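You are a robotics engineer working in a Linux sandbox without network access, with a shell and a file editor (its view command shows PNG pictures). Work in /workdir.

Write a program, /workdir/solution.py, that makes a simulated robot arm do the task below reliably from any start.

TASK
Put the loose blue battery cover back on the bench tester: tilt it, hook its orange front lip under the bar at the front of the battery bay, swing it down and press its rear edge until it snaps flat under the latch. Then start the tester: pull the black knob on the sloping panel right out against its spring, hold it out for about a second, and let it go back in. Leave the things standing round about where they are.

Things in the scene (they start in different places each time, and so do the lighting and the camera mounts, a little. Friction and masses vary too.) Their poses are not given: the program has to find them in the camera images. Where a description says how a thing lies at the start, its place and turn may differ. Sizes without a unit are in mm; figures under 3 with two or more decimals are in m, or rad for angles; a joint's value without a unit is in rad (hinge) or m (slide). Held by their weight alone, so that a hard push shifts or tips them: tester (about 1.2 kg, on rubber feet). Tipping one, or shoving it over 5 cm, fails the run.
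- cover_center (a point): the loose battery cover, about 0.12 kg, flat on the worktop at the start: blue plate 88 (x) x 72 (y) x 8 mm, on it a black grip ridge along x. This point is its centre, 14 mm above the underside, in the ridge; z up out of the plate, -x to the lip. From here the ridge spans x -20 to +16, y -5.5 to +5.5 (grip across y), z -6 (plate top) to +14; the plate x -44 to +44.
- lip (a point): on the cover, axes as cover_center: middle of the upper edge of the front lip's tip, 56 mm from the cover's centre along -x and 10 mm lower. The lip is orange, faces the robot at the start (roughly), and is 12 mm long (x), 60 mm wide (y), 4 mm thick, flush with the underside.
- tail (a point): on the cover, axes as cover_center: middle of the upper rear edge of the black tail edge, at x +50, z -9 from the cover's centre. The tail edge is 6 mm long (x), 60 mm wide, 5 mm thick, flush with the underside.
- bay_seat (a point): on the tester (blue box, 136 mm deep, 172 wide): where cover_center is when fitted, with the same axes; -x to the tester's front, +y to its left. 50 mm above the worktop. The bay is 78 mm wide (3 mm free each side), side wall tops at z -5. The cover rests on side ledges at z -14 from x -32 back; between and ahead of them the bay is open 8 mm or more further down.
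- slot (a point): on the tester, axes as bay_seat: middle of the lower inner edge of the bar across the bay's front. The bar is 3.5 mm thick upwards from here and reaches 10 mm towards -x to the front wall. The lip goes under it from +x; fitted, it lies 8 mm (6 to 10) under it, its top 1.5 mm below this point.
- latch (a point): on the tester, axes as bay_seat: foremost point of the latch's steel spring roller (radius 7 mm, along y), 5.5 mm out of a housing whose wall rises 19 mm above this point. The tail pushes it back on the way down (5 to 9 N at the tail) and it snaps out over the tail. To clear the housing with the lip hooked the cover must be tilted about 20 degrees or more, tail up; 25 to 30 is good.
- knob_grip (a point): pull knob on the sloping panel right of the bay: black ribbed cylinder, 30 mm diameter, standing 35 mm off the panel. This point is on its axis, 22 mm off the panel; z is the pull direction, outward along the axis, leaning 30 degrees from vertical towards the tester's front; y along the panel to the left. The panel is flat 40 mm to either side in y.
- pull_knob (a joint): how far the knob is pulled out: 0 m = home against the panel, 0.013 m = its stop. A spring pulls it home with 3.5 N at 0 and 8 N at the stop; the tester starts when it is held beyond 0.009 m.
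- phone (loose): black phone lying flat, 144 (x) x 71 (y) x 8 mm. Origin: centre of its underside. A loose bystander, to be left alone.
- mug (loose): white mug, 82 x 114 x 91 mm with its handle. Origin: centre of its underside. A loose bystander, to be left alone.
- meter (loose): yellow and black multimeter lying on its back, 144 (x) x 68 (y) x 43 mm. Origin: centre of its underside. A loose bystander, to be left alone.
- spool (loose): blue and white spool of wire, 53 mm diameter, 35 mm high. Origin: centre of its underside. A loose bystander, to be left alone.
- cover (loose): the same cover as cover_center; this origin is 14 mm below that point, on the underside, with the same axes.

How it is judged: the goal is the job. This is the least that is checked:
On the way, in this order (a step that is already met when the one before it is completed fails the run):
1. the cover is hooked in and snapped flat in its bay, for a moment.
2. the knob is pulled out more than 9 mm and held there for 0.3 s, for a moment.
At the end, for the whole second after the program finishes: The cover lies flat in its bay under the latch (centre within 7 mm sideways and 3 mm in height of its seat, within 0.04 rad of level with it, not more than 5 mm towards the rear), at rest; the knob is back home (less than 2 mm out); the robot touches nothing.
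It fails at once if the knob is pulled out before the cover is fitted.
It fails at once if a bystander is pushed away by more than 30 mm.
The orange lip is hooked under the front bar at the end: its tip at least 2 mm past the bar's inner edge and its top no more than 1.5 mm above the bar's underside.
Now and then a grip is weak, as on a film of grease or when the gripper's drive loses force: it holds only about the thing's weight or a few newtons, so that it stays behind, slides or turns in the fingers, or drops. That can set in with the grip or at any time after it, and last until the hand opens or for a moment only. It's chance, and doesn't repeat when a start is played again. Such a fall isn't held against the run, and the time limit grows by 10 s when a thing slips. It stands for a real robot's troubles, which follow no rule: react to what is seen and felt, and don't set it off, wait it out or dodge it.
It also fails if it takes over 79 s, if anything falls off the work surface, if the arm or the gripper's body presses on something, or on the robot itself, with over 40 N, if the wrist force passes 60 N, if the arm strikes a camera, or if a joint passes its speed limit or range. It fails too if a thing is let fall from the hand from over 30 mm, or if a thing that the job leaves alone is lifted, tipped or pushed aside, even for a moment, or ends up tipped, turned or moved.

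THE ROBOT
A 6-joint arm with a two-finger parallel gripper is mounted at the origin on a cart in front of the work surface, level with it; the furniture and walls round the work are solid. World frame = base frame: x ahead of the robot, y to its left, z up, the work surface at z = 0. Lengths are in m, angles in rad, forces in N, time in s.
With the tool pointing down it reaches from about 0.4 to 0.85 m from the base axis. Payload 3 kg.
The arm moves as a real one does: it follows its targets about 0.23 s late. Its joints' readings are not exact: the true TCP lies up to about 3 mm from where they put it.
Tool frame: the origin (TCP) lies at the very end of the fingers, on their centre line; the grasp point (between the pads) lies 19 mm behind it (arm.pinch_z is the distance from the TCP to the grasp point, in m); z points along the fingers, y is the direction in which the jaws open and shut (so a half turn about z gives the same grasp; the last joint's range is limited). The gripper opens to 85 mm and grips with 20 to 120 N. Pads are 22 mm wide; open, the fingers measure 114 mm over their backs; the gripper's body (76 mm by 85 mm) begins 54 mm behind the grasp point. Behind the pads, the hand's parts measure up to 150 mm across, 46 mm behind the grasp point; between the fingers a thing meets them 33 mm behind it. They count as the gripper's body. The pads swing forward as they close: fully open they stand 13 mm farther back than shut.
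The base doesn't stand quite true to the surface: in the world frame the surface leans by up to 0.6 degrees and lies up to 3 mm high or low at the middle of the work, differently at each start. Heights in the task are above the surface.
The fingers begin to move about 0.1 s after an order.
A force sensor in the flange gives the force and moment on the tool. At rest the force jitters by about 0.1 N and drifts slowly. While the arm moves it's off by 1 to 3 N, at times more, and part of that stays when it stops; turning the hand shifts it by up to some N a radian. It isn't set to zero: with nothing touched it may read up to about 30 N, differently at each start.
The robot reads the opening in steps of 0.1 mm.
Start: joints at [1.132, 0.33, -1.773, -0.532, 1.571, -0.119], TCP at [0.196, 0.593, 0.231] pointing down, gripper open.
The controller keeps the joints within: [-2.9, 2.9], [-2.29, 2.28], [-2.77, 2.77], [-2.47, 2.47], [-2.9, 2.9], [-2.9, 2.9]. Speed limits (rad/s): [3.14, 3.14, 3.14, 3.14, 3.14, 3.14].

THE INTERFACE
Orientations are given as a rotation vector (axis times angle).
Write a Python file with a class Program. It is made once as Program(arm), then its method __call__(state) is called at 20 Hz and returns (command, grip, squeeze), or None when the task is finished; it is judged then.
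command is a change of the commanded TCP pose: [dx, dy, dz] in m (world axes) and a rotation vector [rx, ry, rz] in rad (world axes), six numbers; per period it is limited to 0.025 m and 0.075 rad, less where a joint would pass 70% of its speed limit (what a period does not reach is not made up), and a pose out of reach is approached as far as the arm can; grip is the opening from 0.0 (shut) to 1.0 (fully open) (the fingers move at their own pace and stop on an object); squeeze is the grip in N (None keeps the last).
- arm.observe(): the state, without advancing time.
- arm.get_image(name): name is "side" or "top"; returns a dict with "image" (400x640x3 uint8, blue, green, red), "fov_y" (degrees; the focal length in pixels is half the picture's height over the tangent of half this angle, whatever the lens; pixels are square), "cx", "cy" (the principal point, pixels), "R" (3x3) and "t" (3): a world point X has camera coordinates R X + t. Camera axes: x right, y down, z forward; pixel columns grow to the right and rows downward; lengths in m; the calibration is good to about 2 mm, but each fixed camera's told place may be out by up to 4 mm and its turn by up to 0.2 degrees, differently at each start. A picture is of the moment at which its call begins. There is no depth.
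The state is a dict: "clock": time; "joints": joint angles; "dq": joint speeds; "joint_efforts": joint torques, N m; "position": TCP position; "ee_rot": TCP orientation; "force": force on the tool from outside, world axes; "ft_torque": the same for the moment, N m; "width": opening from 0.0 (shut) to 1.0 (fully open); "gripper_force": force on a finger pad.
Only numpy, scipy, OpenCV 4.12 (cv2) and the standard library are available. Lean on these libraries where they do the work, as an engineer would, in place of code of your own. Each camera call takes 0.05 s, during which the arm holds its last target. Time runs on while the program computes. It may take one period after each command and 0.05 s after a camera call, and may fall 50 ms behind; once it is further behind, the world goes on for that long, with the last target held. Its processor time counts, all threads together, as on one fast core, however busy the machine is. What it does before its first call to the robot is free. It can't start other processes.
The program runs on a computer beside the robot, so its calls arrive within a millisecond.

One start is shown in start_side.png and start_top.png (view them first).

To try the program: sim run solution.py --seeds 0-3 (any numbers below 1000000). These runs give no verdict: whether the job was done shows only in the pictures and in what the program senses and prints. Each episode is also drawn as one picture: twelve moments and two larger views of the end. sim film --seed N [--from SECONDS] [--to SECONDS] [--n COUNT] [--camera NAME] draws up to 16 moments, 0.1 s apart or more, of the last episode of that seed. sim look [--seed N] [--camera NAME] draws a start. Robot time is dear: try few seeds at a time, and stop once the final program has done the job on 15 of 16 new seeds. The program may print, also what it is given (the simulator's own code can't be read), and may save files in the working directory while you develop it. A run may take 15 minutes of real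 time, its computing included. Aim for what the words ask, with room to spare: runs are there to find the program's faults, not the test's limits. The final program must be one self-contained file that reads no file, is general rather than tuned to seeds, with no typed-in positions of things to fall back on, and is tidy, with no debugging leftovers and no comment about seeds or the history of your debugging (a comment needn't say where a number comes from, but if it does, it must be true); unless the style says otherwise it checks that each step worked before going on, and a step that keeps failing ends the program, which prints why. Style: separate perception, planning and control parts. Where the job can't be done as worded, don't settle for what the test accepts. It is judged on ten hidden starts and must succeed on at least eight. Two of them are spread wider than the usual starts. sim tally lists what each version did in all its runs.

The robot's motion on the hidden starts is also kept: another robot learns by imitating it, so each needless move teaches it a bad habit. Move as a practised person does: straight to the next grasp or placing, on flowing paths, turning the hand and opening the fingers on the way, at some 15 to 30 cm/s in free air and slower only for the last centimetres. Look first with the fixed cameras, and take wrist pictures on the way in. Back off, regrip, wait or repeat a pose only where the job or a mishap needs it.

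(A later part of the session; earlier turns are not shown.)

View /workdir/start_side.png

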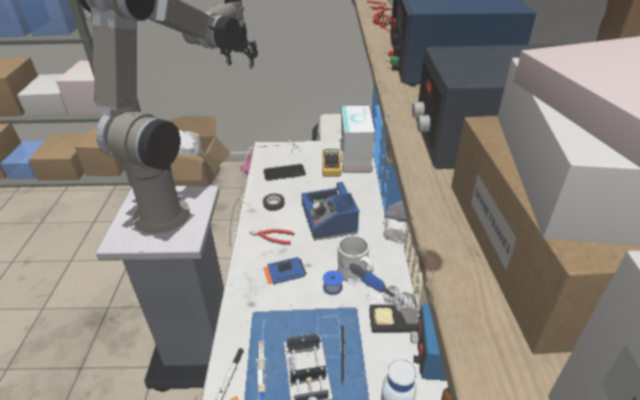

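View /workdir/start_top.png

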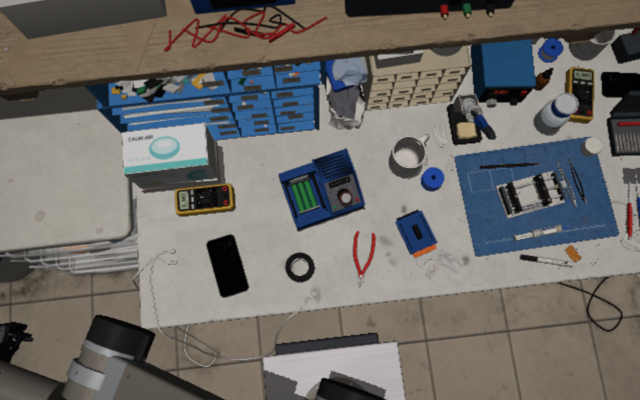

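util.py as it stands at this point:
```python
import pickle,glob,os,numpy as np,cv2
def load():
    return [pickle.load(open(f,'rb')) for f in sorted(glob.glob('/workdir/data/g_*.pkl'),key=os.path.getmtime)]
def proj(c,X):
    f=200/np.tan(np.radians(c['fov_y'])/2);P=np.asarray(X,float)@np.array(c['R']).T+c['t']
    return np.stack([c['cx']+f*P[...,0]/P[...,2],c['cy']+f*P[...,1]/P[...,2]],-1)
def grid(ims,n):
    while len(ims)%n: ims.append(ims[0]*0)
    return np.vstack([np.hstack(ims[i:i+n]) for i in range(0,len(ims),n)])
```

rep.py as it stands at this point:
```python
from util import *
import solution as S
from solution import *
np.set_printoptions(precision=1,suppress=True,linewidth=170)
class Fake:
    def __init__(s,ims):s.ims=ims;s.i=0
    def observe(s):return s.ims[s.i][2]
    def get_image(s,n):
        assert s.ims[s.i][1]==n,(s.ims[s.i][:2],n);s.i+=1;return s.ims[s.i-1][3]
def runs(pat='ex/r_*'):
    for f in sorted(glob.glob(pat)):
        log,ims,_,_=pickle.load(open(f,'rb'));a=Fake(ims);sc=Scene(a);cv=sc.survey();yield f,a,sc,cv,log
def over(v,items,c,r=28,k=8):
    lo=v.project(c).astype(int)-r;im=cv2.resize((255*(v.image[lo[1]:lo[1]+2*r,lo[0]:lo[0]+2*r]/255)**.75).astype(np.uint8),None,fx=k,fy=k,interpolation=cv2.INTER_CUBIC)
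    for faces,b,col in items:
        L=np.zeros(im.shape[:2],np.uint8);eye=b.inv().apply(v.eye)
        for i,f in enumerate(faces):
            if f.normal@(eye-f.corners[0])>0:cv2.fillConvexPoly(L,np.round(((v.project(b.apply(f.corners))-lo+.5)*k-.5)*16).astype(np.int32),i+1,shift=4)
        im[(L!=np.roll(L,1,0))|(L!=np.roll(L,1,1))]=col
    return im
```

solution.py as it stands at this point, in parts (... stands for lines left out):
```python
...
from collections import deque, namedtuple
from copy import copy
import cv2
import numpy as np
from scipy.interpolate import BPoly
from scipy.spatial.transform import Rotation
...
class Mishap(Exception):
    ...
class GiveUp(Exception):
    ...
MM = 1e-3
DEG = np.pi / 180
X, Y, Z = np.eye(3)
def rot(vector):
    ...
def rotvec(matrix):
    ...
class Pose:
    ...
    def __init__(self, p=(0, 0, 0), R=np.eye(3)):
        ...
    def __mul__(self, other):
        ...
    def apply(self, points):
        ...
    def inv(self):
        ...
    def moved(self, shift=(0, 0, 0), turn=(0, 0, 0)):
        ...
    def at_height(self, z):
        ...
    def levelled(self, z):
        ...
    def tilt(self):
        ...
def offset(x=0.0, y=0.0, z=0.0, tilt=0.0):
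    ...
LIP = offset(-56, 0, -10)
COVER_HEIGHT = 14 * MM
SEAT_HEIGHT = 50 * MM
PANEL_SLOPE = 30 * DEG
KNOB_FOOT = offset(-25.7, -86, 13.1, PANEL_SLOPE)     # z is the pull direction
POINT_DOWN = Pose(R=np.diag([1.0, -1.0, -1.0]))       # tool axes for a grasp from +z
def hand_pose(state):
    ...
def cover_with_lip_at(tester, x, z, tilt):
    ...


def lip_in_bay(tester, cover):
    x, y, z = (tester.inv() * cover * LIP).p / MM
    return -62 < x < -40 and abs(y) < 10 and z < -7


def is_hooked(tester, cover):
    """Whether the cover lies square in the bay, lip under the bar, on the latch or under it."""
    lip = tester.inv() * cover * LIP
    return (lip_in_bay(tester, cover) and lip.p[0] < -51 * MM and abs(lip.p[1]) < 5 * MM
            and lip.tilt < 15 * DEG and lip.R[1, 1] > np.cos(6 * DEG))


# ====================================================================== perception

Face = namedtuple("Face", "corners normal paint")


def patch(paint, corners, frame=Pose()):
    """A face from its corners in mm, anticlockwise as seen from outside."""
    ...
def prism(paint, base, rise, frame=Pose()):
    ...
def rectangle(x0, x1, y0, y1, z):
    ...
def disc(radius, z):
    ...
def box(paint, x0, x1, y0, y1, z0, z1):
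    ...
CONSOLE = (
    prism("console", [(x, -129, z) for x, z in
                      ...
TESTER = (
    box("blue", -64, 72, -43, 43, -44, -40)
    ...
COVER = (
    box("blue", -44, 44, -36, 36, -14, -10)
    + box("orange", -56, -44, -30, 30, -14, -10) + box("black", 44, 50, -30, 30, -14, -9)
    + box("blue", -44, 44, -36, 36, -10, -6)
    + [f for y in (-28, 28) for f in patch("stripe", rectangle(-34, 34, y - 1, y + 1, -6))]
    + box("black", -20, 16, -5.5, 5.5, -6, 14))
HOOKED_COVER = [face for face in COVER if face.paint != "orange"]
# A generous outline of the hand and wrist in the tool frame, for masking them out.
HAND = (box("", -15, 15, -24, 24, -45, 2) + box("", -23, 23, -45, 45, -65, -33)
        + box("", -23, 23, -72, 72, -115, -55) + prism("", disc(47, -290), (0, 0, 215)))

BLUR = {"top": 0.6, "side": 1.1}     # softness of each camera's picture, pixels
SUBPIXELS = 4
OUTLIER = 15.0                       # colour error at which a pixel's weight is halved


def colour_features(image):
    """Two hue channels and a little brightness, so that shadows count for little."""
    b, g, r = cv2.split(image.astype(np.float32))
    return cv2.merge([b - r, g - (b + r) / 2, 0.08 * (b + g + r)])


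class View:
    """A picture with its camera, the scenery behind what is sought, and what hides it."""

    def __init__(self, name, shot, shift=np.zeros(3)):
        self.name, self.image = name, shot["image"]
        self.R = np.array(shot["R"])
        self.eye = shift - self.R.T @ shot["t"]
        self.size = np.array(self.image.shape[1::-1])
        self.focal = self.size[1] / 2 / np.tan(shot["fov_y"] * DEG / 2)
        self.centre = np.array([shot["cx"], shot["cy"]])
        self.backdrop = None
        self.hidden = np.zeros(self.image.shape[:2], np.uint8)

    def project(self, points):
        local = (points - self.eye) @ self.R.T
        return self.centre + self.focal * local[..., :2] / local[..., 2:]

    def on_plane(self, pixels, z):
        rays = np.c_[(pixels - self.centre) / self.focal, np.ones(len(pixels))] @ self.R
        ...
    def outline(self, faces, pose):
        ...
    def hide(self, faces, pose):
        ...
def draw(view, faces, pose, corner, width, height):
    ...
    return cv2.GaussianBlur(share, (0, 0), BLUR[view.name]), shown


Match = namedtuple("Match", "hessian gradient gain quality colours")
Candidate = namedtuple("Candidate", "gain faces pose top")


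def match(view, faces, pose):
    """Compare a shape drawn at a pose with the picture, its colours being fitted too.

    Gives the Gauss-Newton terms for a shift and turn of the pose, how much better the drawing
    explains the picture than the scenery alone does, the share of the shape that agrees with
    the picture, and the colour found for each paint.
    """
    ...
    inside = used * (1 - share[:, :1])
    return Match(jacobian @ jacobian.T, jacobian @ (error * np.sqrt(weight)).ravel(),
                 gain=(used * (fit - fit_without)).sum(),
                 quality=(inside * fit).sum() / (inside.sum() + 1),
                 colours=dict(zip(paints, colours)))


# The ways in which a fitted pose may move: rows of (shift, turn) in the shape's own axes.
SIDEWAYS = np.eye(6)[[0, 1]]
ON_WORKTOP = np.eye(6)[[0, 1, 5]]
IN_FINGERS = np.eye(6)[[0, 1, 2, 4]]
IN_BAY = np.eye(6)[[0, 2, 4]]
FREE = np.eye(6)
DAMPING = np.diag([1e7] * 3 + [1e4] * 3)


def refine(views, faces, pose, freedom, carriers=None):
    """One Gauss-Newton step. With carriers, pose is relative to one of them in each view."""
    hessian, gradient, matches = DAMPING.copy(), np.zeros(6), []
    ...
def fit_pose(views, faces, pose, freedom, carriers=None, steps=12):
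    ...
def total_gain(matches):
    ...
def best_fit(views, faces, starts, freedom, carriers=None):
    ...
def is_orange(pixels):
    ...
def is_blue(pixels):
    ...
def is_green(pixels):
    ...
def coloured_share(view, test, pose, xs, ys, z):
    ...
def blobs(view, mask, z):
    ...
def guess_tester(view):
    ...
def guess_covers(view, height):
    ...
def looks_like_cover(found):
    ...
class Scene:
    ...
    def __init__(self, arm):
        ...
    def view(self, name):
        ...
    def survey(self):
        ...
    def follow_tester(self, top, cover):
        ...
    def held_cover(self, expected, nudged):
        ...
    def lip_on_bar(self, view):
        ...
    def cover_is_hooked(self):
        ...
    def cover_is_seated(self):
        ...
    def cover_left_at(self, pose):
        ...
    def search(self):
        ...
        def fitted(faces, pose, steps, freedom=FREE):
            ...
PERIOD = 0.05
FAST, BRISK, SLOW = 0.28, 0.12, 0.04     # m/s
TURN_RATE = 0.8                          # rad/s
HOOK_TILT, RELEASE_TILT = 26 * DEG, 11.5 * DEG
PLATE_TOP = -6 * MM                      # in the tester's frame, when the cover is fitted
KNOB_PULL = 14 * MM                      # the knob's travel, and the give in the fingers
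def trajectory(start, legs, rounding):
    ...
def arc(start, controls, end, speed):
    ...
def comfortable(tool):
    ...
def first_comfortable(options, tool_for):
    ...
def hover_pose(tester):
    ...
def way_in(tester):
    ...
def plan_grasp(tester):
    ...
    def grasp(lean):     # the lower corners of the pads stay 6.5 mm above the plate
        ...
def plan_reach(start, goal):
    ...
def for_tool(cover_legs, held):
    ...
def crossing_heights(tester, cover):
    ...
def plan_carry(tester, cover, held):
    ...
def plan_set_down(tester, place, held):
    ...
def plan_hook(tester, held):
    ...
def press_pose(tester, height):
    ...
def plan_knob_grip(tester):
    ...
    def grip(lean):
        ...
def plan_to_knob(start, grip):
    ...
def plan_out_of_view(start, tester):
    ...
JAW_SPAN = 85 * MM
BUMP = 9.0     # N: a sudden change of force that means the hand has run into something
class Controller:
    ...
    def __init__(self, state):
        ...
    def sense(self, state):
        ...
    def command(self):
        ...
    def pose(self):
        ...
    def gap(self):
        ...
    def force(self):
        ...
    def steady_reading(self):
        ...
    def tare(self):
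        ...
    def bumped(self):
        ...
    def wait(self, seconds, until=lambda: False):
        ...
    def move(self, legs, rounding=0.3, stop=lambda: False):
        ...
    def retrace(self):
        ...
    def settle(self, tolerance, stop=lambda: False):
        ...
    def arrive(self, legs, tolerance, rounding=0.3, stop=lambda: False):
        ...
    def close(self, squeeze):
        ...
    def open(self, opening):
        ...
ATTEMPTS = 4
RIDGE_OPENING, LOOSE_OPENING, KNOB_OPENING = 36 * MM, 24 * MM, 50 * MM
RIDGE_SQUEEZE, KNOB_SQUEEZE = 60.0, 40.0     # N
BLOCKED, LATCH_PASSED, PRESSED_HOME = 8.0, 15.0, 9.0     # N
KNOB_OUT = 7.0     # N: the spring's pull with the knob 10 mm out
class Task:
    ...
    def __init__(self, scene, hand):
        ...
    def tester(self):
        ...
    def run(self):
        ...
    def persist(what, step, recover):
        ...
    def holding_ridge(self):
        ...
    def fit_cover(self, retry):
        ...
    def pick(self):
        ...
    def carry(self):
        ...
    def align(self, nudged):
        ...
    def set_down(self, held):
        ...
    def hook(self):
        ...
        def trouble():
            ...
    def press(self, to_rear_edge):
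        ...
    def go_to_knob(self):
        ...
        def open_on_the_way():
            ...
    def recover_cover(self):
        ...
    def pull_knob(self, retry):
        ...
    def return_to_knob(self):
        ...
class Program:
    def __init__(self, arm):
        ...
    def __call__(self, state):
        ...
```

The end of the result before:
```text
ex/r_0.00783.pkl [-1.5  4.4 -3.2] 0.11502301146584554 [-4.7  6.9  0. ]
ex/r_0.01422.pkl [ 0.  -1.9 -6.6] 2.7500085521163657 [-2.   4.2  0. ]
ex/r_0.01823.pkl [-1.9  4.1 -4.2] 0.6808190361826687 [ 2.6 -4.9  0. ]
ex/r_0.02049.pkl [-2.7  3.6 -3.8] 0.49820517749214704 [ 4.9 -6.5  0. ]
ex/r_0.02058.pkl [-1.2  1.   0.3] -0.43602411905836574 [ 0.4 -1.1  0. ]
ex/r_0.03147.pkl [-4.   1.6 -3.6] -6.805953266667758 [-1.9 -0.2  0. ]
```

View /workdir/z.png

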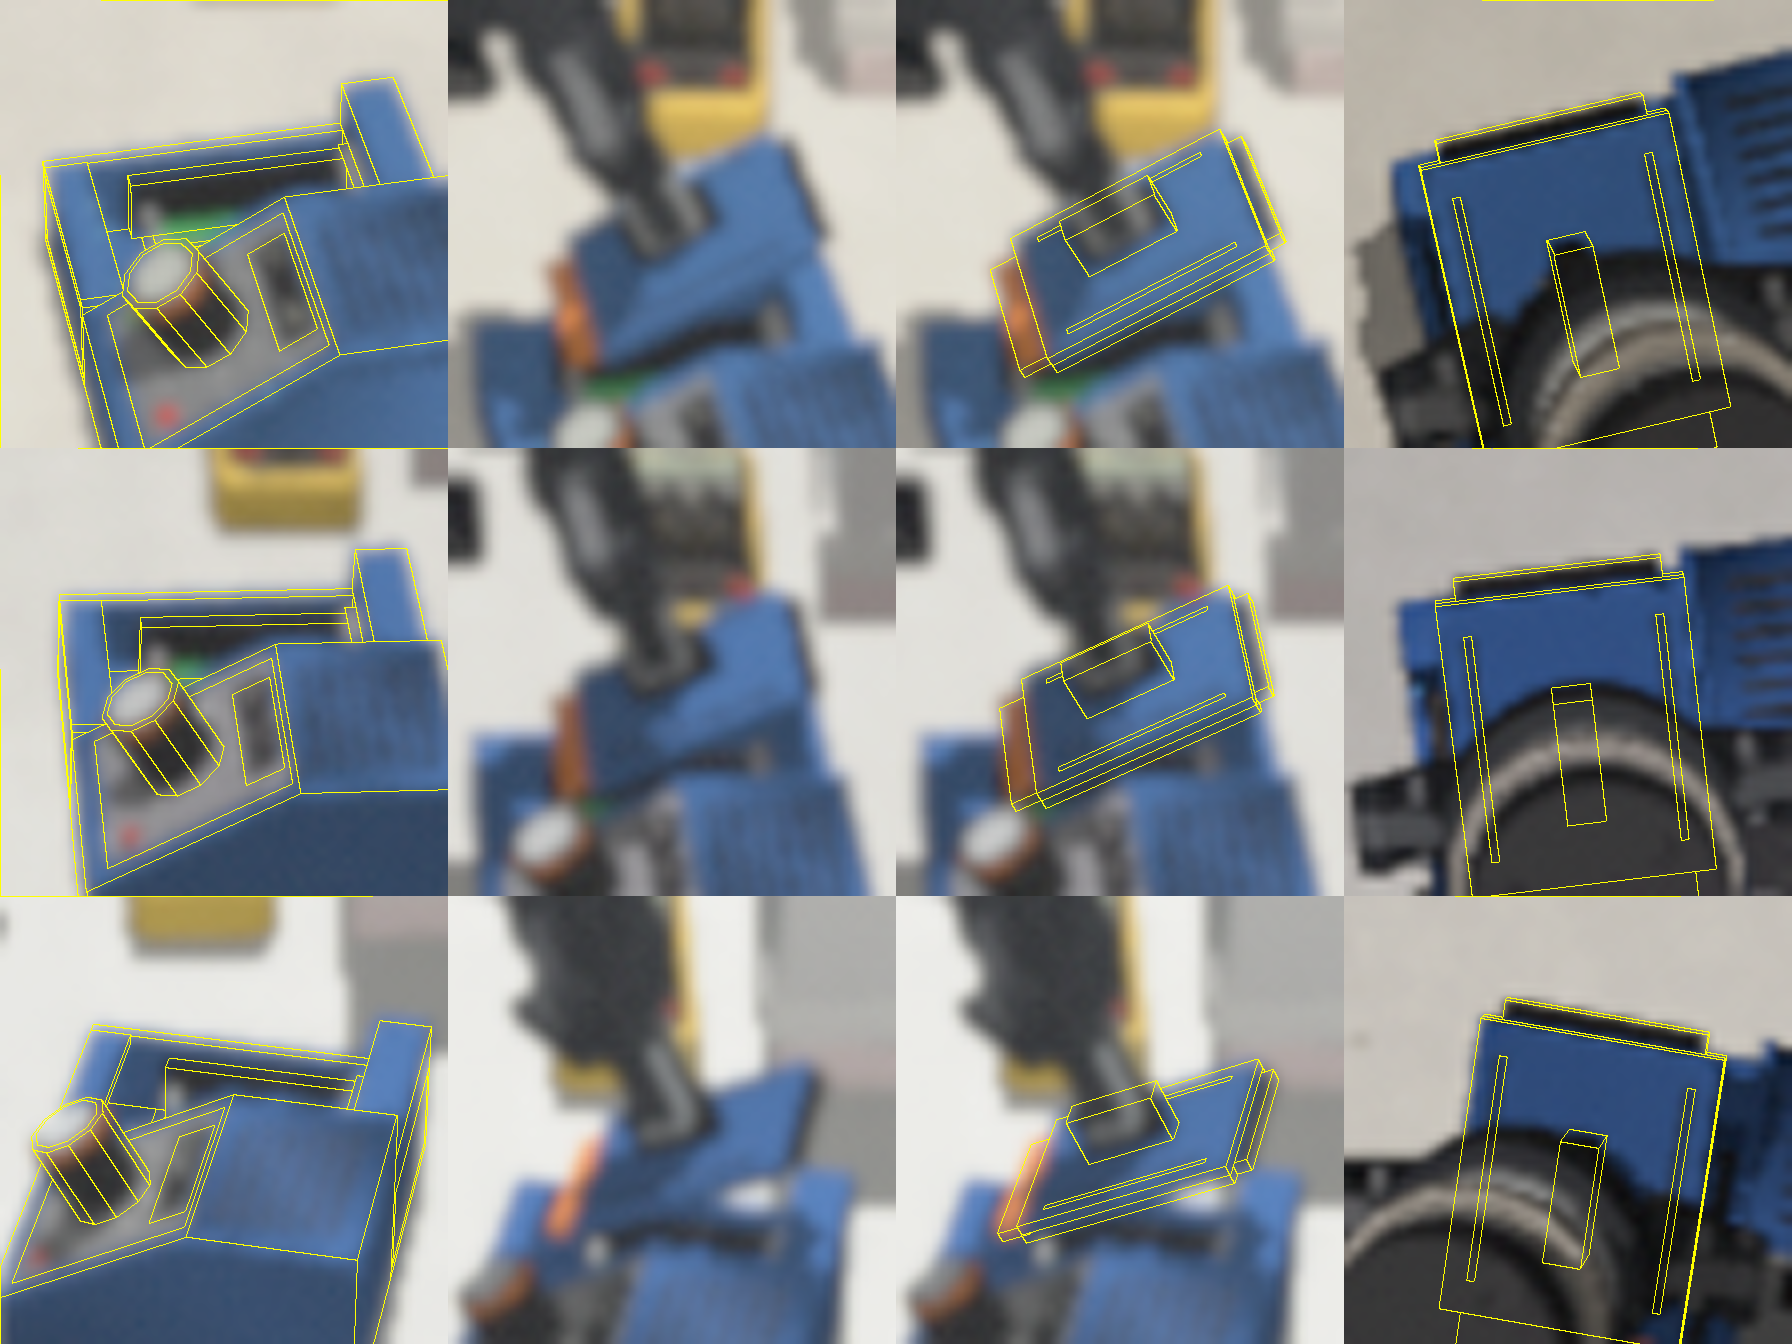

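```bash
cd /workdir; cat > t5.py <<'E'
from util import *
from solution import *
from scipy.optimize import least_squares
from scipy.special import erf
# straight dark/bright edges of the phone: which gamma makes the profile a symmetric blur?
for n in ('side','top'):
  res=[]
  for d in load():
    im=d[n][0]['image'].astype(float).mean(2);T=View('top',d['top'][0])
    dark=T.image.max(2)<45;c=[(np.abs(s-[.144,.071]).sum(),p,h) for p,s,h in blobs(T,dark,.008)];e,p,h=min(c,key=lambda x:x[0])
    if e>.02:continue
    v=View(n,d[n][0]);P=Pose(p,rot(h*Z));sg=1 if P.R[1,1]>0 else -1
    a,b=v.project(P.apply([(-.04,sg*.0355,0),(.04,sg*.0355,0)]));t=(b-a)/np.linalg.norm(b-a);nn=np.array([-t[1],t[0]])
    if nn@(a-v.project(p))<0:nn=-nn
    g=np.mgrid[:400,:640][::-1].reshape(2,-1).T;s=(g-a)@t;w=(g-a)@nn;m=(s>0)&(s<np.linalg.norm(b-a))&(abs(w)<5.5);y=im.ravel()[m];s=s[m];w=w[m]
    f=lambda x:(x[0]**x[5]+(x[1]**x[5]-x[0]**x[5])*.5*(1+erf((w-x[2]-x[3]*s)/x[4]/1.414)))**(1/x[5])-y
    r=least_squares(f,[max(y.min(),5),y.max(),0,0,1,1.2],bounds=([1,1,-5,-1,.1,.3],[255,300,5,1,4,4]));res.append([r.x[4],r.x[5],np.std(r.fun)])
  print(n);print(np.round(res,2).T)
E
python3 t5.py
```

```text
side
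[[0.93 1.03 0.89 1.04 1.08 0.83 0.95 1.05 1.04 1.04 1.   1.09]
 [3.37 2.1  3.86 2.28 2.06 4.   3.14 1.45 1.83 0.37 0.3  2.47]
 [1.99 1.97 4.1  2.88 6.66 2.13 1.57 3.1  3.27 3.64 4.16 1.71]]
top
[[0.71 0.66 0.62 0.74 0.73 0.85 0.61 0.72 0.47 0.84 0.86 0.84]
 [0.9  1.2  1.46 0.76 0.72 0.3  1.98 0.84 4.   0.3  0.3  0.34]
 [4.08 3.38 3.7  3.51 4.86 1.95 2.98 3.22 2.13 3.76 3.95 3.85]]
```

```bash
cd /workdir; python3 - <<'E'
s=open('p1.py').read()
a=s.index("def match(");b=s.index("# The ways in which")
s=s[:a]+'''def local_light(seen, expected, trust):
    """How much brighter than expected the picture is round each pixel (below 1 in a shadow)."""
    sums = np.dstack([(seen * expected).sum(2), (expected ** 2).sum(2)]) * trust[..., None]
    sums = cv2.GaussianBlur(sums, (0, 0), LS) + LP
    return (sums[..., :1] / sums[..., 1:]).clip(0.25, 2.5)


def match(view, faces, pose):
    """Compare a shape drawn at a pose with the picture, its colours being fitted too.

    Gives the Gauss-Newton terms for a shift and turn of the pose, how much better the drawing
    explains the picture than the scenery alone does, the share of the shape that agrees with
    the picture, and the colour found for each paint.
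    """
    points = pose.apply(np.vstack([f.corners for f in faces]))
    pixels = view.project(points)
    low = np.clip(pixels.min(0).astype(int) - 4, 0, view.size - 8)
    high = np.clip(pixels.max(0).astype(int) + 6, low + 8, view.size)
    width, height = high - low
    window = np.s_[low[1]:high[1], low[0]:high[0]]
    share, shown = draw(view, faces, pose, low, width, height)
    behind, own = share[..., :1], share[..., 1:].reshape(width * height, -1)
    visible = view.hidden[window] == 0
    used = cv2.dilate((behind < 0.5).astype(np.uint8), np.ones((7, 7))) * visible
    seen, stretch = view.features(view.image[window])
    outside = ((behind[..., 0] > 0.96) & visible).astype(np.float32)
    if view.backdrop is None:     # carry the surroundings inward
        around = np.dstack([seen, np.ones_like(outside)]) * outside[..., None]
        around = cv2.GaussianBlur(around, (0, 0), 1.5) + 1e-4 * around.mean((0, 1)) + 1e-9
        scenery = around[..., :3] / around[..., 3:]
    else:
        scenery = view.features(view.backdrop[window])[0]
        if LB: scenery *= local_light(seen, scenery, outside * stretch ** 2)

    def agreement(error):
        return 1 / (1 + (error ** 2).sum(2) * (stretch / OUTLIER) ** 2)

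    # Each paint has a colour, from which each of its faces may deviate at a small cost.
    paints = sorted({f.paint for f in shown})
    painted = own @ np.array([[f.paint == p for p in paints] for f in shown], np.float32)
    basis = np.hstack([painted, own])
    penalty = np.diag([0.01] * len(paints) + [PEN] * len(shown))
    wanted = seen - behind * scenery
    weight = used * stretch ** 2
    weighted = (basis * weight.reshape(-1, 1)).T
    colours = np.linalg.solve(weighted @ basis + penalty, weighted @ wanted.reshape(-1, 3))
    drawing = (basis @ colours.astype(np.float32)).reshape(seen.shape)
    pure = (painted.max(1) > PURE).reshape(height, width)
    light = local_light(wanted, drawing, pure * weight)
    error = wanted - light * drawing
    fit = agreement(error)
    root_weight = np.sqrt(weight * fit)[..., None]

    # The drawing's change with the pose: its gradients times an affine image flow.
    du, dv = [((light * g[..., :3] + g[..., 3:] * scenery) * root_weight).reshape(-1, 3)
              for g in np.gradient(np.dstack([drawing, behind]), axis=(1, 0))]
    grid = np.c_[np.mgrid[:height, :width][::-1].reshape(2, -1).T + low, np.ones(len(own))]
    to_affine = np.linalg.pinv(np.c_[pixels, np.ones(len(pixels))])
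    jacobian = []
    for twist in np.eye(6) * 1e-4:
        nudged = points + twist[:3] + np.cross(twist[3:], points - pose.p)
        flow = (grid @ (to_affine @ (view.project(nudged) - pixels) / 1e-4)).astype(np.float32)
        jacobian.append(-(du * flow[:, :1] + dv * flow[:, 1:]).ravel())
    jacobian = np.array(jacobian)
    inside = used * (1 - behind[..., 0])
    return Match(jacobian @ jacobian.T, jacobian @ (error * root_weight).ravel(),
                 gain=(used * (fit - agreement(seen - scenery))).sum(),
                 quality=(inside * fit).sum() / (inside.sum() + 1),
                 colours=dict(zip(paints, colours)))


'''+s[b:]
a=s.index("def colour_features");b=s.index("class View")
s=s[:a]+s[b:]
s=s.replace('''    def project(self''','''    def features(self, image):
        """Two hue channels and a little brightness, on the scale on which the camera blurs,
        and for each pixel the factor that turns a difference in them back into grey levels."""
        gamma = GAMMA[self.name]
        b, g, r = cv2.split(128 * (image.astype(np.float32) / 128) ** gamma / gamma)
        stretch = ((b + g + r) * gamma / 384 + 0.05) ** (1 / gamma - 1)
        return cv2.merge([b - r, g - (b + r) / 2, LUM * (b + g + r)]), stretch

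    def project(self''')
s=s.replace('''SUBPIXELS = 4''','''GAMMA = {"top": 1.0, "side": 2.2}    # the side camera blurs light, the top one grey levels
LS=2.0;LP=20;LB=1;PEN=2.0;PURE=.85;LUM=.08
SUBPIXELS = 4''')
s=s.replace('"top": 0.6, "side": 1.1','"top": 0.6, "side": 1.0')
open('p1.py','w').write(s)
E
cp solution.py old1.py; cat p1.py p2.py > solution.py
cat > t6.py <<'E'
from rep import *
import sys
def ev():
    o=[];yaws=[]
    for f,a,sc,cv,log in runs():
        st=[l for l in log if l[0]=='carry'][0][1];h=hand_pose(st);nom=h.inv()*cv;nom=(plan_grasp(sc.tester)*offset(z=-.7)).inv();a.i=2
        held=sc.held_cover(nom,False);d=nom.inv()*(held or nom*offset(99));o.append([*d.p/MM,d.tilt/DEG])
    o=np.array(o);print(o.T)
    e=[]
    for d in load():
        T,Sd=View('top',d['top'][0]),View('side',d['side'][0]);a,m=fit_pose([T],TESTER,guess_tester(T),ON_WORKTOP);b,_=fit_pose([Sd],TESTER,a,SIDEWAYS,steps=25)
        c,m=fit_pose([T],COVER,guess_covers(T,.014)[0],ON_WORKTOP);Sd.hide(TESTER,b);g,_=fit_pose([Sd],COVER,c,SIDEWAYS,steps=25);e.append(((b.p-a.p)-(g.p-c.p))[:2]*1e3)
    print(' t-c',np.mean(e,0),np.std(e,0))
for v in sys.argv[1:]:
    print('==',v);exec(v,S.__dict__);ev()
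E
export OMP_NUM_THREADS=1; python3 t6.py "0" "PEN=10" "PEN=2;LUM=.15" "LUM=.08;LS=3" "LS=2;LB=0" "LB=1;GAMMA['side']=1"
```

```text
== 0
[[-1.  -0.3 -2.2 -3.2 -2.5 -4.8]
 [ 4.3 -2.3  2.9  2.8  0.1  1.3]
 [-1.1 -5.3 -0.1 -1.3  1.9 -2.8]
 [ 0.1  4.5  3.7  3.4  4.8 -2.9]]
 t-c [-0.5  0.4] [1. 3.]
== PEN=10
[[-0.9 -0.1 -2.  -3.  -2.2 -4.9]
 [ 4.4 -2.3  3.1  2.8  0.2  1.5]
 [-0.7 -5.6  0.4 -0.2  2.2 -2.9]
 [-1.   5.4  3.5  3.9  5.1 -3.1]]
 t-c [-0.5  0.2] [0.9 3. ]
== PEN=2;LUM=.15
[[-1.1 -0.1 -1.9 -3.  -1.8 -4.5]
 [ 4.2 -2.4  3.2  2.8  0.2  1.1]
 [-1.  -4.9 -1.  -1.5  2.8 -2. ]
 [ 0.5  4.2  2.7  2.9  3.8 -3.3]]
 t-c [-0.3  0. ] [0.9 3. ]
== LUM=.08;LS=3
[[-1.2 -0.3 -2.3 -3.5 -2.5 -4.9]
 [ 4.3 -2.3  3.   2.9  0.2  1.3]
 [-1.6 -4.9 -0.7 -1.9  1.7 -3.1]
 [ 1.2  4.5  3.9  3.5  4.9 -2.6]]
 t-c [-0.5  0.4] [1. 3.]
== LS=2;LB=0
[[-1.3 -0.3 -2.4 -3.4 -2.8 -4.8]
 [ 4.2 -2.3  2.6  2.5  0.1  1.3]
 [-1.7 -6.  -0.3 -1.5  1.5 -2.6]
 [ 0.4  4.4  4.3  3.5  4.5 -4.1]]
 t-c [-0.5  0.4] [1. 3.]
== LB=1;GAMMA['side']=1
[[-1.4 -0.2 -2.2 -2.9 -2.1 -4.7]
 [ 4.5 -1.9  3.9  3.6  0.9  1.6]
 [-2.7 -6.9 -2.7 -2.8 -0.2 -3.6]
 [ 1.   4.6  1.3  1.4  2.2 -4.4]]
 t-c [-0.9  1.9] [1.3 3.3]
```

```bash
cd /workdir; cat > t7.py <<'E'
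from rep import *
import inspect,re
src=inspect.getsource(S.match).replace("    inside = used","    DBG[:]=[seen,seen-error,used,stretch,light]\n    inside = used");S.DBG=[];exec(src,S.__dict__)
Minv=np.linalg.inv(np.array([[1,0,-1],[-.5,1,-.5],[.08,.08,.08]]))
def rgb(F,g): return (128*(np.clip(F@Minv.T,0,None)*g/128)**(1/g)).clip(0,255).astype(np.uint8)
out=[]
for f,a,sc,cv,log in runs():
    nom=plan_grasp(sc.tester).inv();a.i=2;held=sc.held_cover(nom,False);d=nom.inv()*held;print(f,d.p/MM,d.tilt/DEG)
    a.i=2;(t,th),(s,sh)=sc.view('top'),sc.view('side');s.hide(CONSOLE,sc.tester)
    for v,h in((s,sh),(t,th)):
        S.match(v,COVER,h*held);se,m,u,st,li=S.DBG;g=GAMMA[v.name];A,B=rgb(se,g),rgb(m,g)
        for im in (A,B*u[...,None],(128+(A.astype(int)-B)*2*u[...,None]).clip(0,255).astype(np.uint8)):out.append(cv2.resize(im,(320,300),interpolation=cv2.INTER_NEAREST))
cv2.imwrite('z.png',grid(out,6))
E
python3 t7.py
```

View /workdir/z.png

```text
ex/r_0.00783.pkl [-1.   4.3 -1.8] 0.09430145743259742
ex/r_0.01422.pkl [-0.3 -2.3 -5.9] 4.604243093539491
ex/r_0.01823.pkl [-2.2  3.  -1. ] 3.497815653273964
ex/r_0.02049.pkl [-3.3  2.8 -2. ] 3.455898123977449
ex/r_0.02058.pkl [-2.6  0.2  1.2] 4.682427940944952
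ex/r_0.03147.pkl [-4.9  1.3 -3.4] -2.7777273402269396
```

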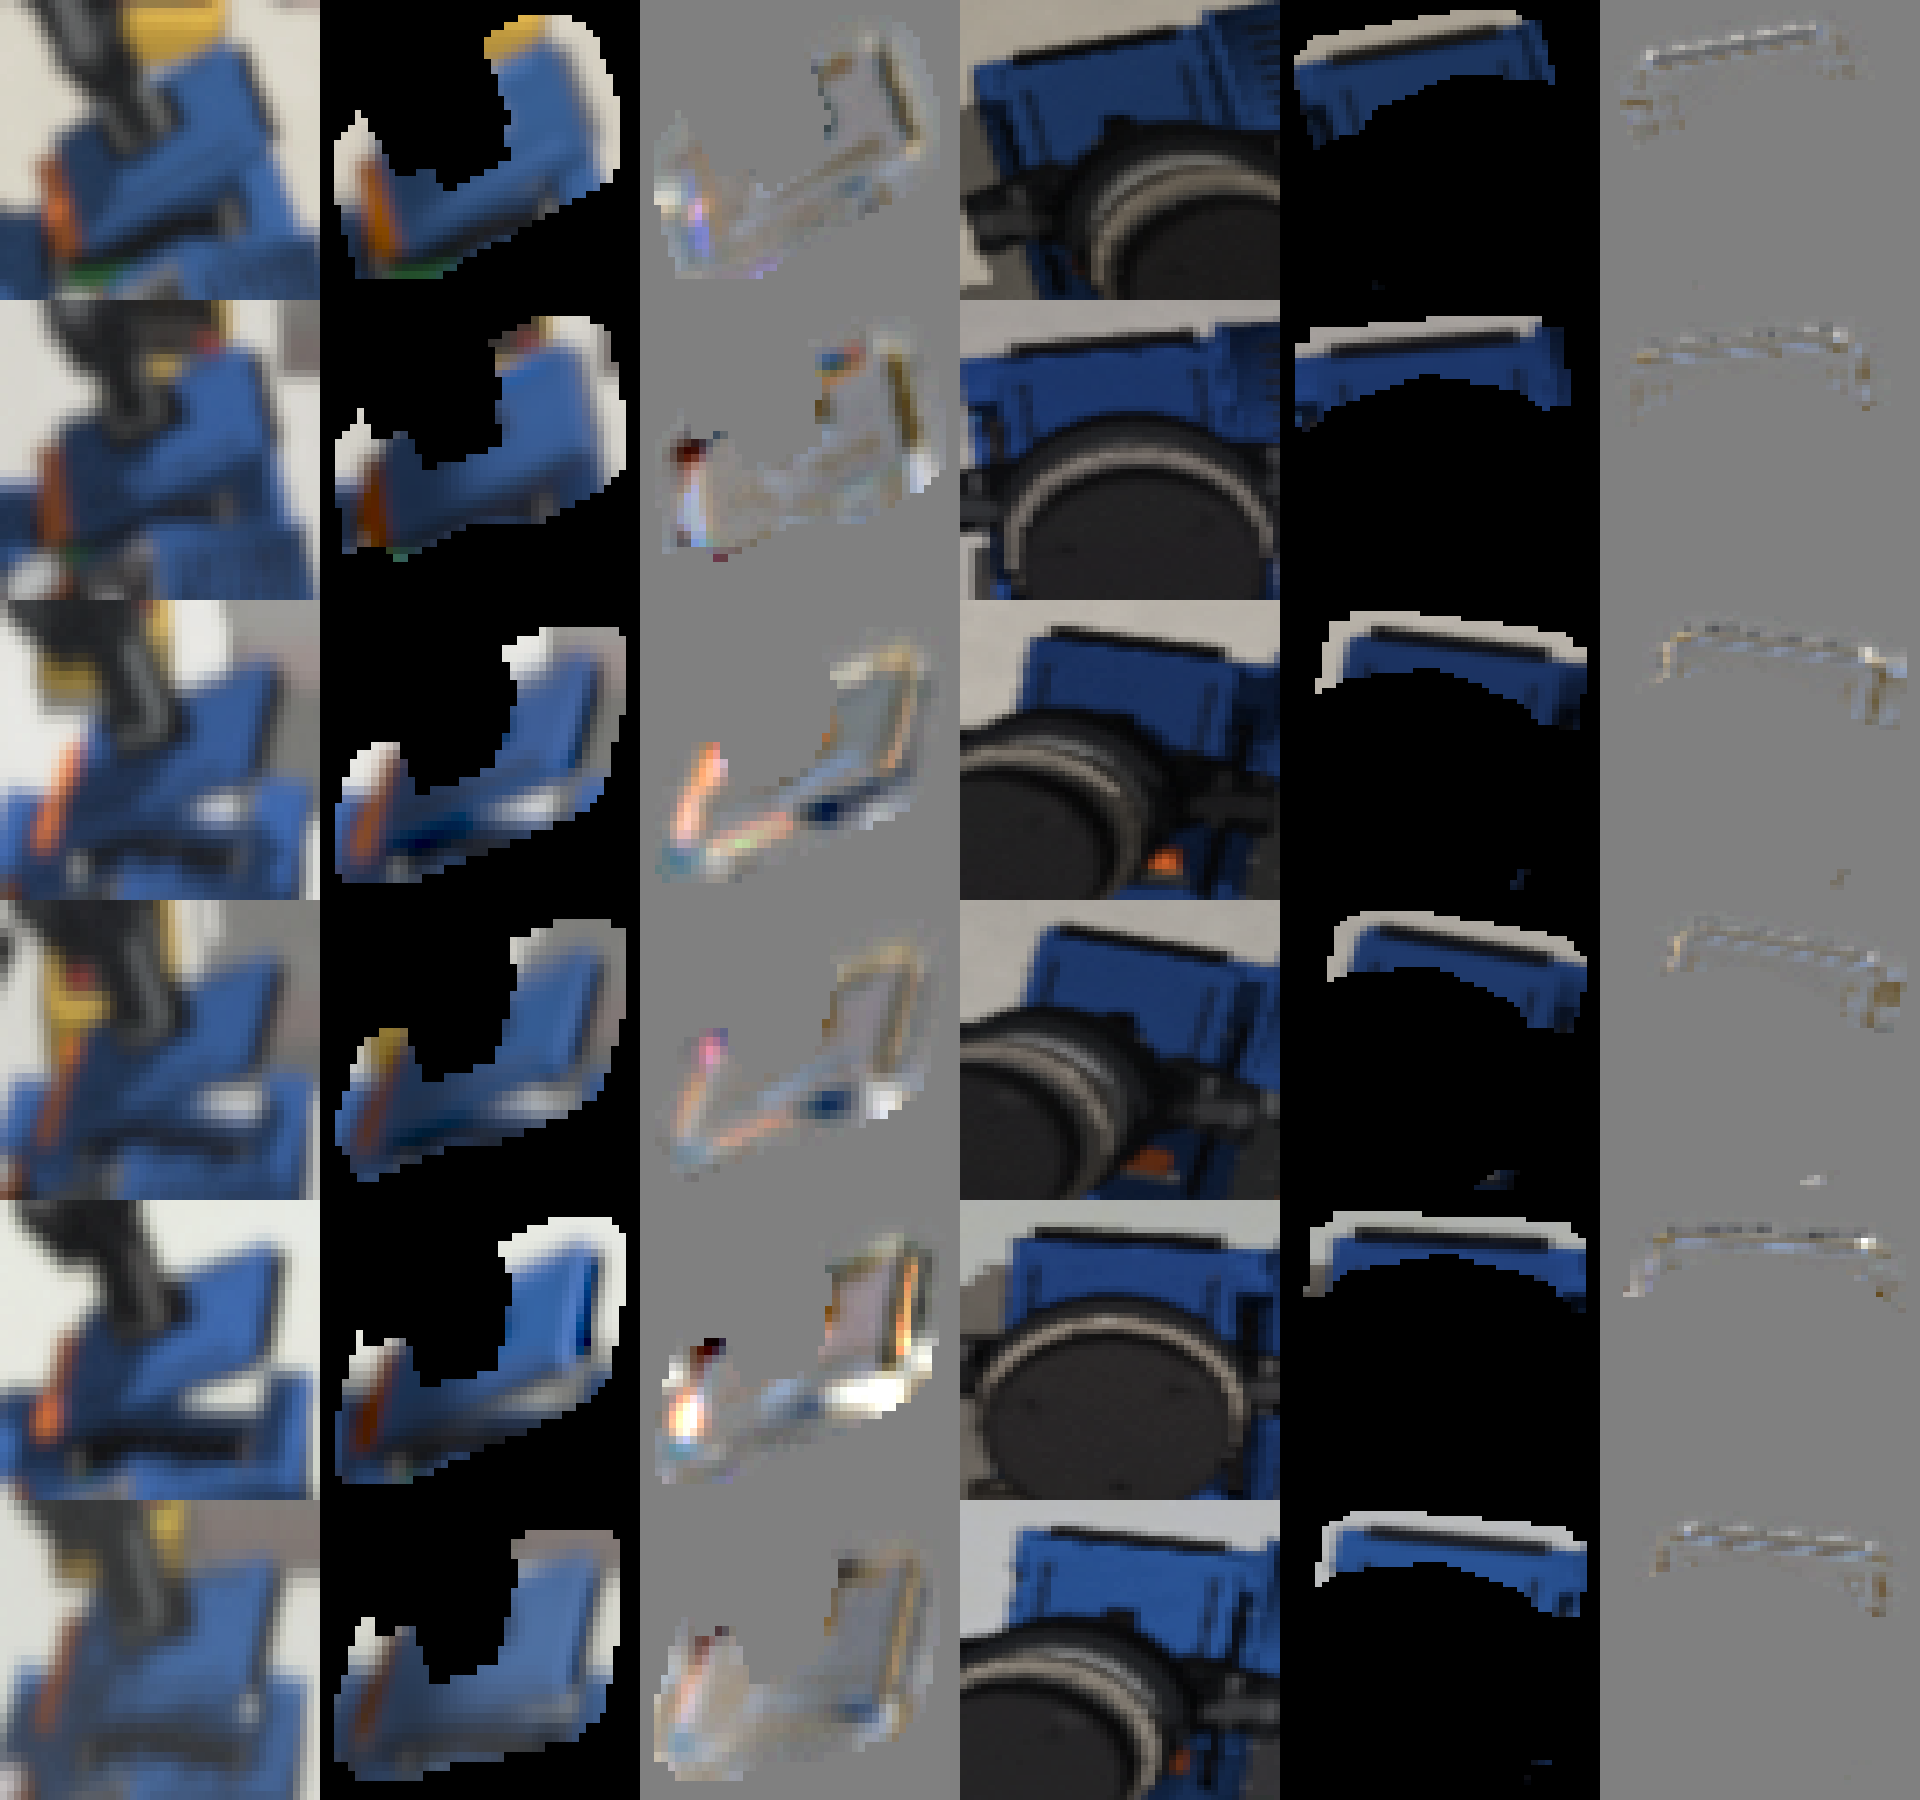

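```bash
cd /workdir; python3 - <<'E'
s=open('p1.py').read()
a=s.index("def local_light(");b=s.index("def match(")
s=s[:a]+'''def local_light(seen, expected, trust):
    """How much brighter than expected the picture is round each pixel (below 1 in a shadow)."""
    sums = np.dstack([(seen * expected).sum(2), (expected ** 2).sum(2)]) * trust[..., None]
    sums = cv2.GaussianBlur(sums, (0, 0), LS) + LP
    return (sums[..., :1] / sums[..., 1:]).clip(0.25, 2.5)


'''+s[b:]
s=s.replace('''    pure = (painted.max(1) > PURE).reshape(height, width)
    light = local_light(wanted, drawing, pure * weight)
''','''    blue = painted[:, paints.index("blue")].reshape(height, width)
    light = local_light(wanted, drawing, (blue > PURE) * weight)
    light = 1 + LF * (light - 1) * (blue[..., None] + 0.01) / (1.01 - behind)
''').replace("LS=2.0;","LF=1;LS=2.0;")
s=s.replace('''HAND = (box("", -15, 15, -24, 24, -45, 2) + box("", -23, 23, -45, 45, -65, -33)
        + box("", -23, 23, -72, 72, -115, -55) + prism("", disc(47, -290), (0, 0, 215)))''','''HAND = (box("", -14, 14, -18, 18, -45, 0) + box("", -21, 21, -40, 40, -65, -36)
        + box("", -21, 21, -68, 68, -110, -60) + prism("", disc(44, -290), (0, 0, 205)))''')
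s=s.replace("IN_BAY = np.eye(6)[[0, 2, 4]]\n","SHIFTED = np.eye(6)[[0, 1, 2]]\n")
a=s.index("def is_hooked");b=s.index("# ====================================================================== perception")
s=s[:a]+s[b:]
open('p1.py','w').write(s)
E
cat p1.py p2.py > solution.py
cat > t8.py <<'E'
from rep import *
import sys
H=[(-56,-10,0),(-57.5,-14,9.5),(-47,-18,21),(-56,-1,2),(-47,-1,10)]
for f,a,sc,cv,log in runs():
    for i,(tag,n,st,_) in enumerate(a.ims):
        if i<2 or tag in('align','look'):continue
        if n=='side' and tag!='leave':
            a.i=i;v,_=sc.view(n);v.hide(CONSOLE,sc.tester)
            print(f,tag,'%.1f'%st['clock'],[max(int(match(v,HOOKED_COVER,cover_with_lip_at(sc.tester,x,z,t*DEG)*offset(y=y)).gain) for y in(-2,2)) for x,z,t in H],sc.lip_on_bar(v))
        if n=='top' and tag!='release':
            a.i=i;v,_=sc.view(n);c,(m,)=fit_pose([v],HOOKED_COVER,sc.tester,SIDEWAYS,steps=6);print(f,'   top',tag,'%.1f'%st['clock'],(sc.tester.inv()*c).p/MM,int(m.gain),'%.2f'%m.quality,m.colours['blue'],sc.lip_on_bar(v))
E
export OMP_NUM_THREADS=1; python3 t8.py;  python3 t6.py "0" "PEN=10" "LF=0" "LB=0"
```

```text
ex/r_0.00783.pkl hook 10.7 [66, 87, 11, 55, 0] False
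ex/r_0.00783.pkl    top recover_cover 16.8 [-3.3  0.5  0. ] 822 0.91 [-91.  -16.9  15.3] False
ex/r_0.00783.pkl recover_cover 16.9 [118, 96, -34, 29, -97] False
ex/r_0.01422.pkl hook 10.8 [39, 48, 23, 40, 20] False
ex/r_0.01422.pkl    top recover_cover 12.9 [-5.  -0.6  0. ] 763 0.84 [ 90.7 -16.3  20.5] False
ex/r_0.01422.pkl recover_cover 13.0 [26, 60, -2, 22, -33] False
ex/r_0.01422.pkl    top recover_cover 18.9 [-4.9 -3.8  0. ] 619 0.79 [ 98.6 -16.3  19.9] False
ex/r_0.01422.pkl recover_cover 18.9 [2, 14, -20, -16, -38] False
ex/r_0.01823.pkl hook 11.3 [40, 69, 38, 52, 17] False
ex/r_0.01823.pkl    top recover_cover 13.5 [-3.1  1.7  0. ] 794 0.89 [55.9 -9.5 11.7] False
ex/r_0.01823.pkl recover_cover 13.6 [22, 80, 9, 24, -38] False
ex/r_0.01823.pkl    top go_to_knob 20.4 [-3.7  1.   0. ] 704 0.90 [ -0.2 -12.4  11.4] False
ex/r_0.02049.pkl release 10.6 [24, 49, 50, 54, 24] False
ex/r_0.02049.pkl release 11.0 [25, 44, 22, 41, 8] False
ex/r_0.02049.pkl    top leave 19.6 [-9.3  5.9  0. ] 776 0.96 [-42.5   4.8  33.6] False
ex/r_0.02049.pkl    top leave 20.6 [-3.1  0.8  0. ] 488 0.91 [ -6.6 -15.4  15.6] False
ex/r_0.02049.pkl    top leave 22.1 [-3.1  0.6  0. ] 702 0.90 [-64.4 -17.5  15.6] False
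ex/r_0.02058.pkl release 9.0 [22, 50, 31, 32, 5] False
ex/r_0.02058.pkl release 9.4 [16, 39, 7, 20, -15] False
ex/r_0.02058.pkl    top leave 18.0 [-6.5  7.5  0. ] 762 0.93 [-49.3   2.4  41.7] False
ex/r_0.02058.pkl    top leave 18.9 [-3.6  1.1  0. ] 562 0.85 [-55.2 -13.3   9.8] False
ex/r_0.02058.pkl    top leave 20.4 [-3.5  1.2  0. ] 705 0.86 [-60.3 -12.1  13.9] False
ex/r_0.03147.pkl hook 10.6 [35, 55, 36, 47, 21] False
ex/r_0.03147.pkl    top recover_cover 12.9 [-3.3  0.7  0. ] 780 0.87 [77.5 -7.6 17. ] False
ex/r_0.03147.pkl recover_cover 12.9 [21, 82, 6, 28, -55] False
ex/r_0.03147.pkl hook 20.9 [40, 67, 54, 59, 34] False
ex/r_0.03147.pkl    top recover_cover 23.1 [-2.9  2.4  0. ] 721 0.85 [82.7 -8.2 17.2] False
ex/r_0.03147.pkl recover_cover 23.2 [33, 98, 32, 47, -28] False
ex/r_0.03147.pkl    top recover_cover 30.5 [-2.6  2.4  0. ] 683 0.87 [35.9 -4.4 12. ] False
ex/r_0.03147.pkl recover_cover 30.6 [118, 88, 57, 94, -7] False
== 0
[[-0.7  0.3 -1.4 -2.9 -1.7 -4.5]
 [ 4.4 -2.4  3.7  3.3  0.7  1.4]
 [-0.7 -5.1 -0.9 -1.4  2.9 -2.8]
 [-0.6  3.7  2.1  2.6  2.6 -3.9]]
 t-c [-0.5  0.6] [1. 3.]
== PEN=10
[[-0.7  0.3 -1.8 -3.  -1.6 -4.7]
 [ 4.4 -2.4  3.9  3.5  0.7  1.5]
 [-0.2 -5.2 -1.3 -1.7  3.3 -3.2]
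 [-1.6  5.   2.4  2.7  3.2 -4. ]]
 t-c [-0.5  0.5] [0.9 3. ]
== LF=0
[[-0.3 99.  99.  99.  99.  99. ]
 [ 4.5  0.   0.   0.   0.   0. ]
 [ 0.4  0.   0.   0.   0.   0. ]
 [-1.7 -0.   0.   0.  -0.   0. ]]
 t-c [-0.5  0.3] [1.  3.1]
== LB=0
[[-0.5 99.  99.  99.  99.  99. ]
 [ 4.4  0.   0.   0.   0.   0. ]
 [-0.1  0.   0.   0.   0.   0. ]
 [-1.6 -0.   0.   0.  -0.   0. ]]
 t-c [-0.5  0.3] [1.  3.1]
```

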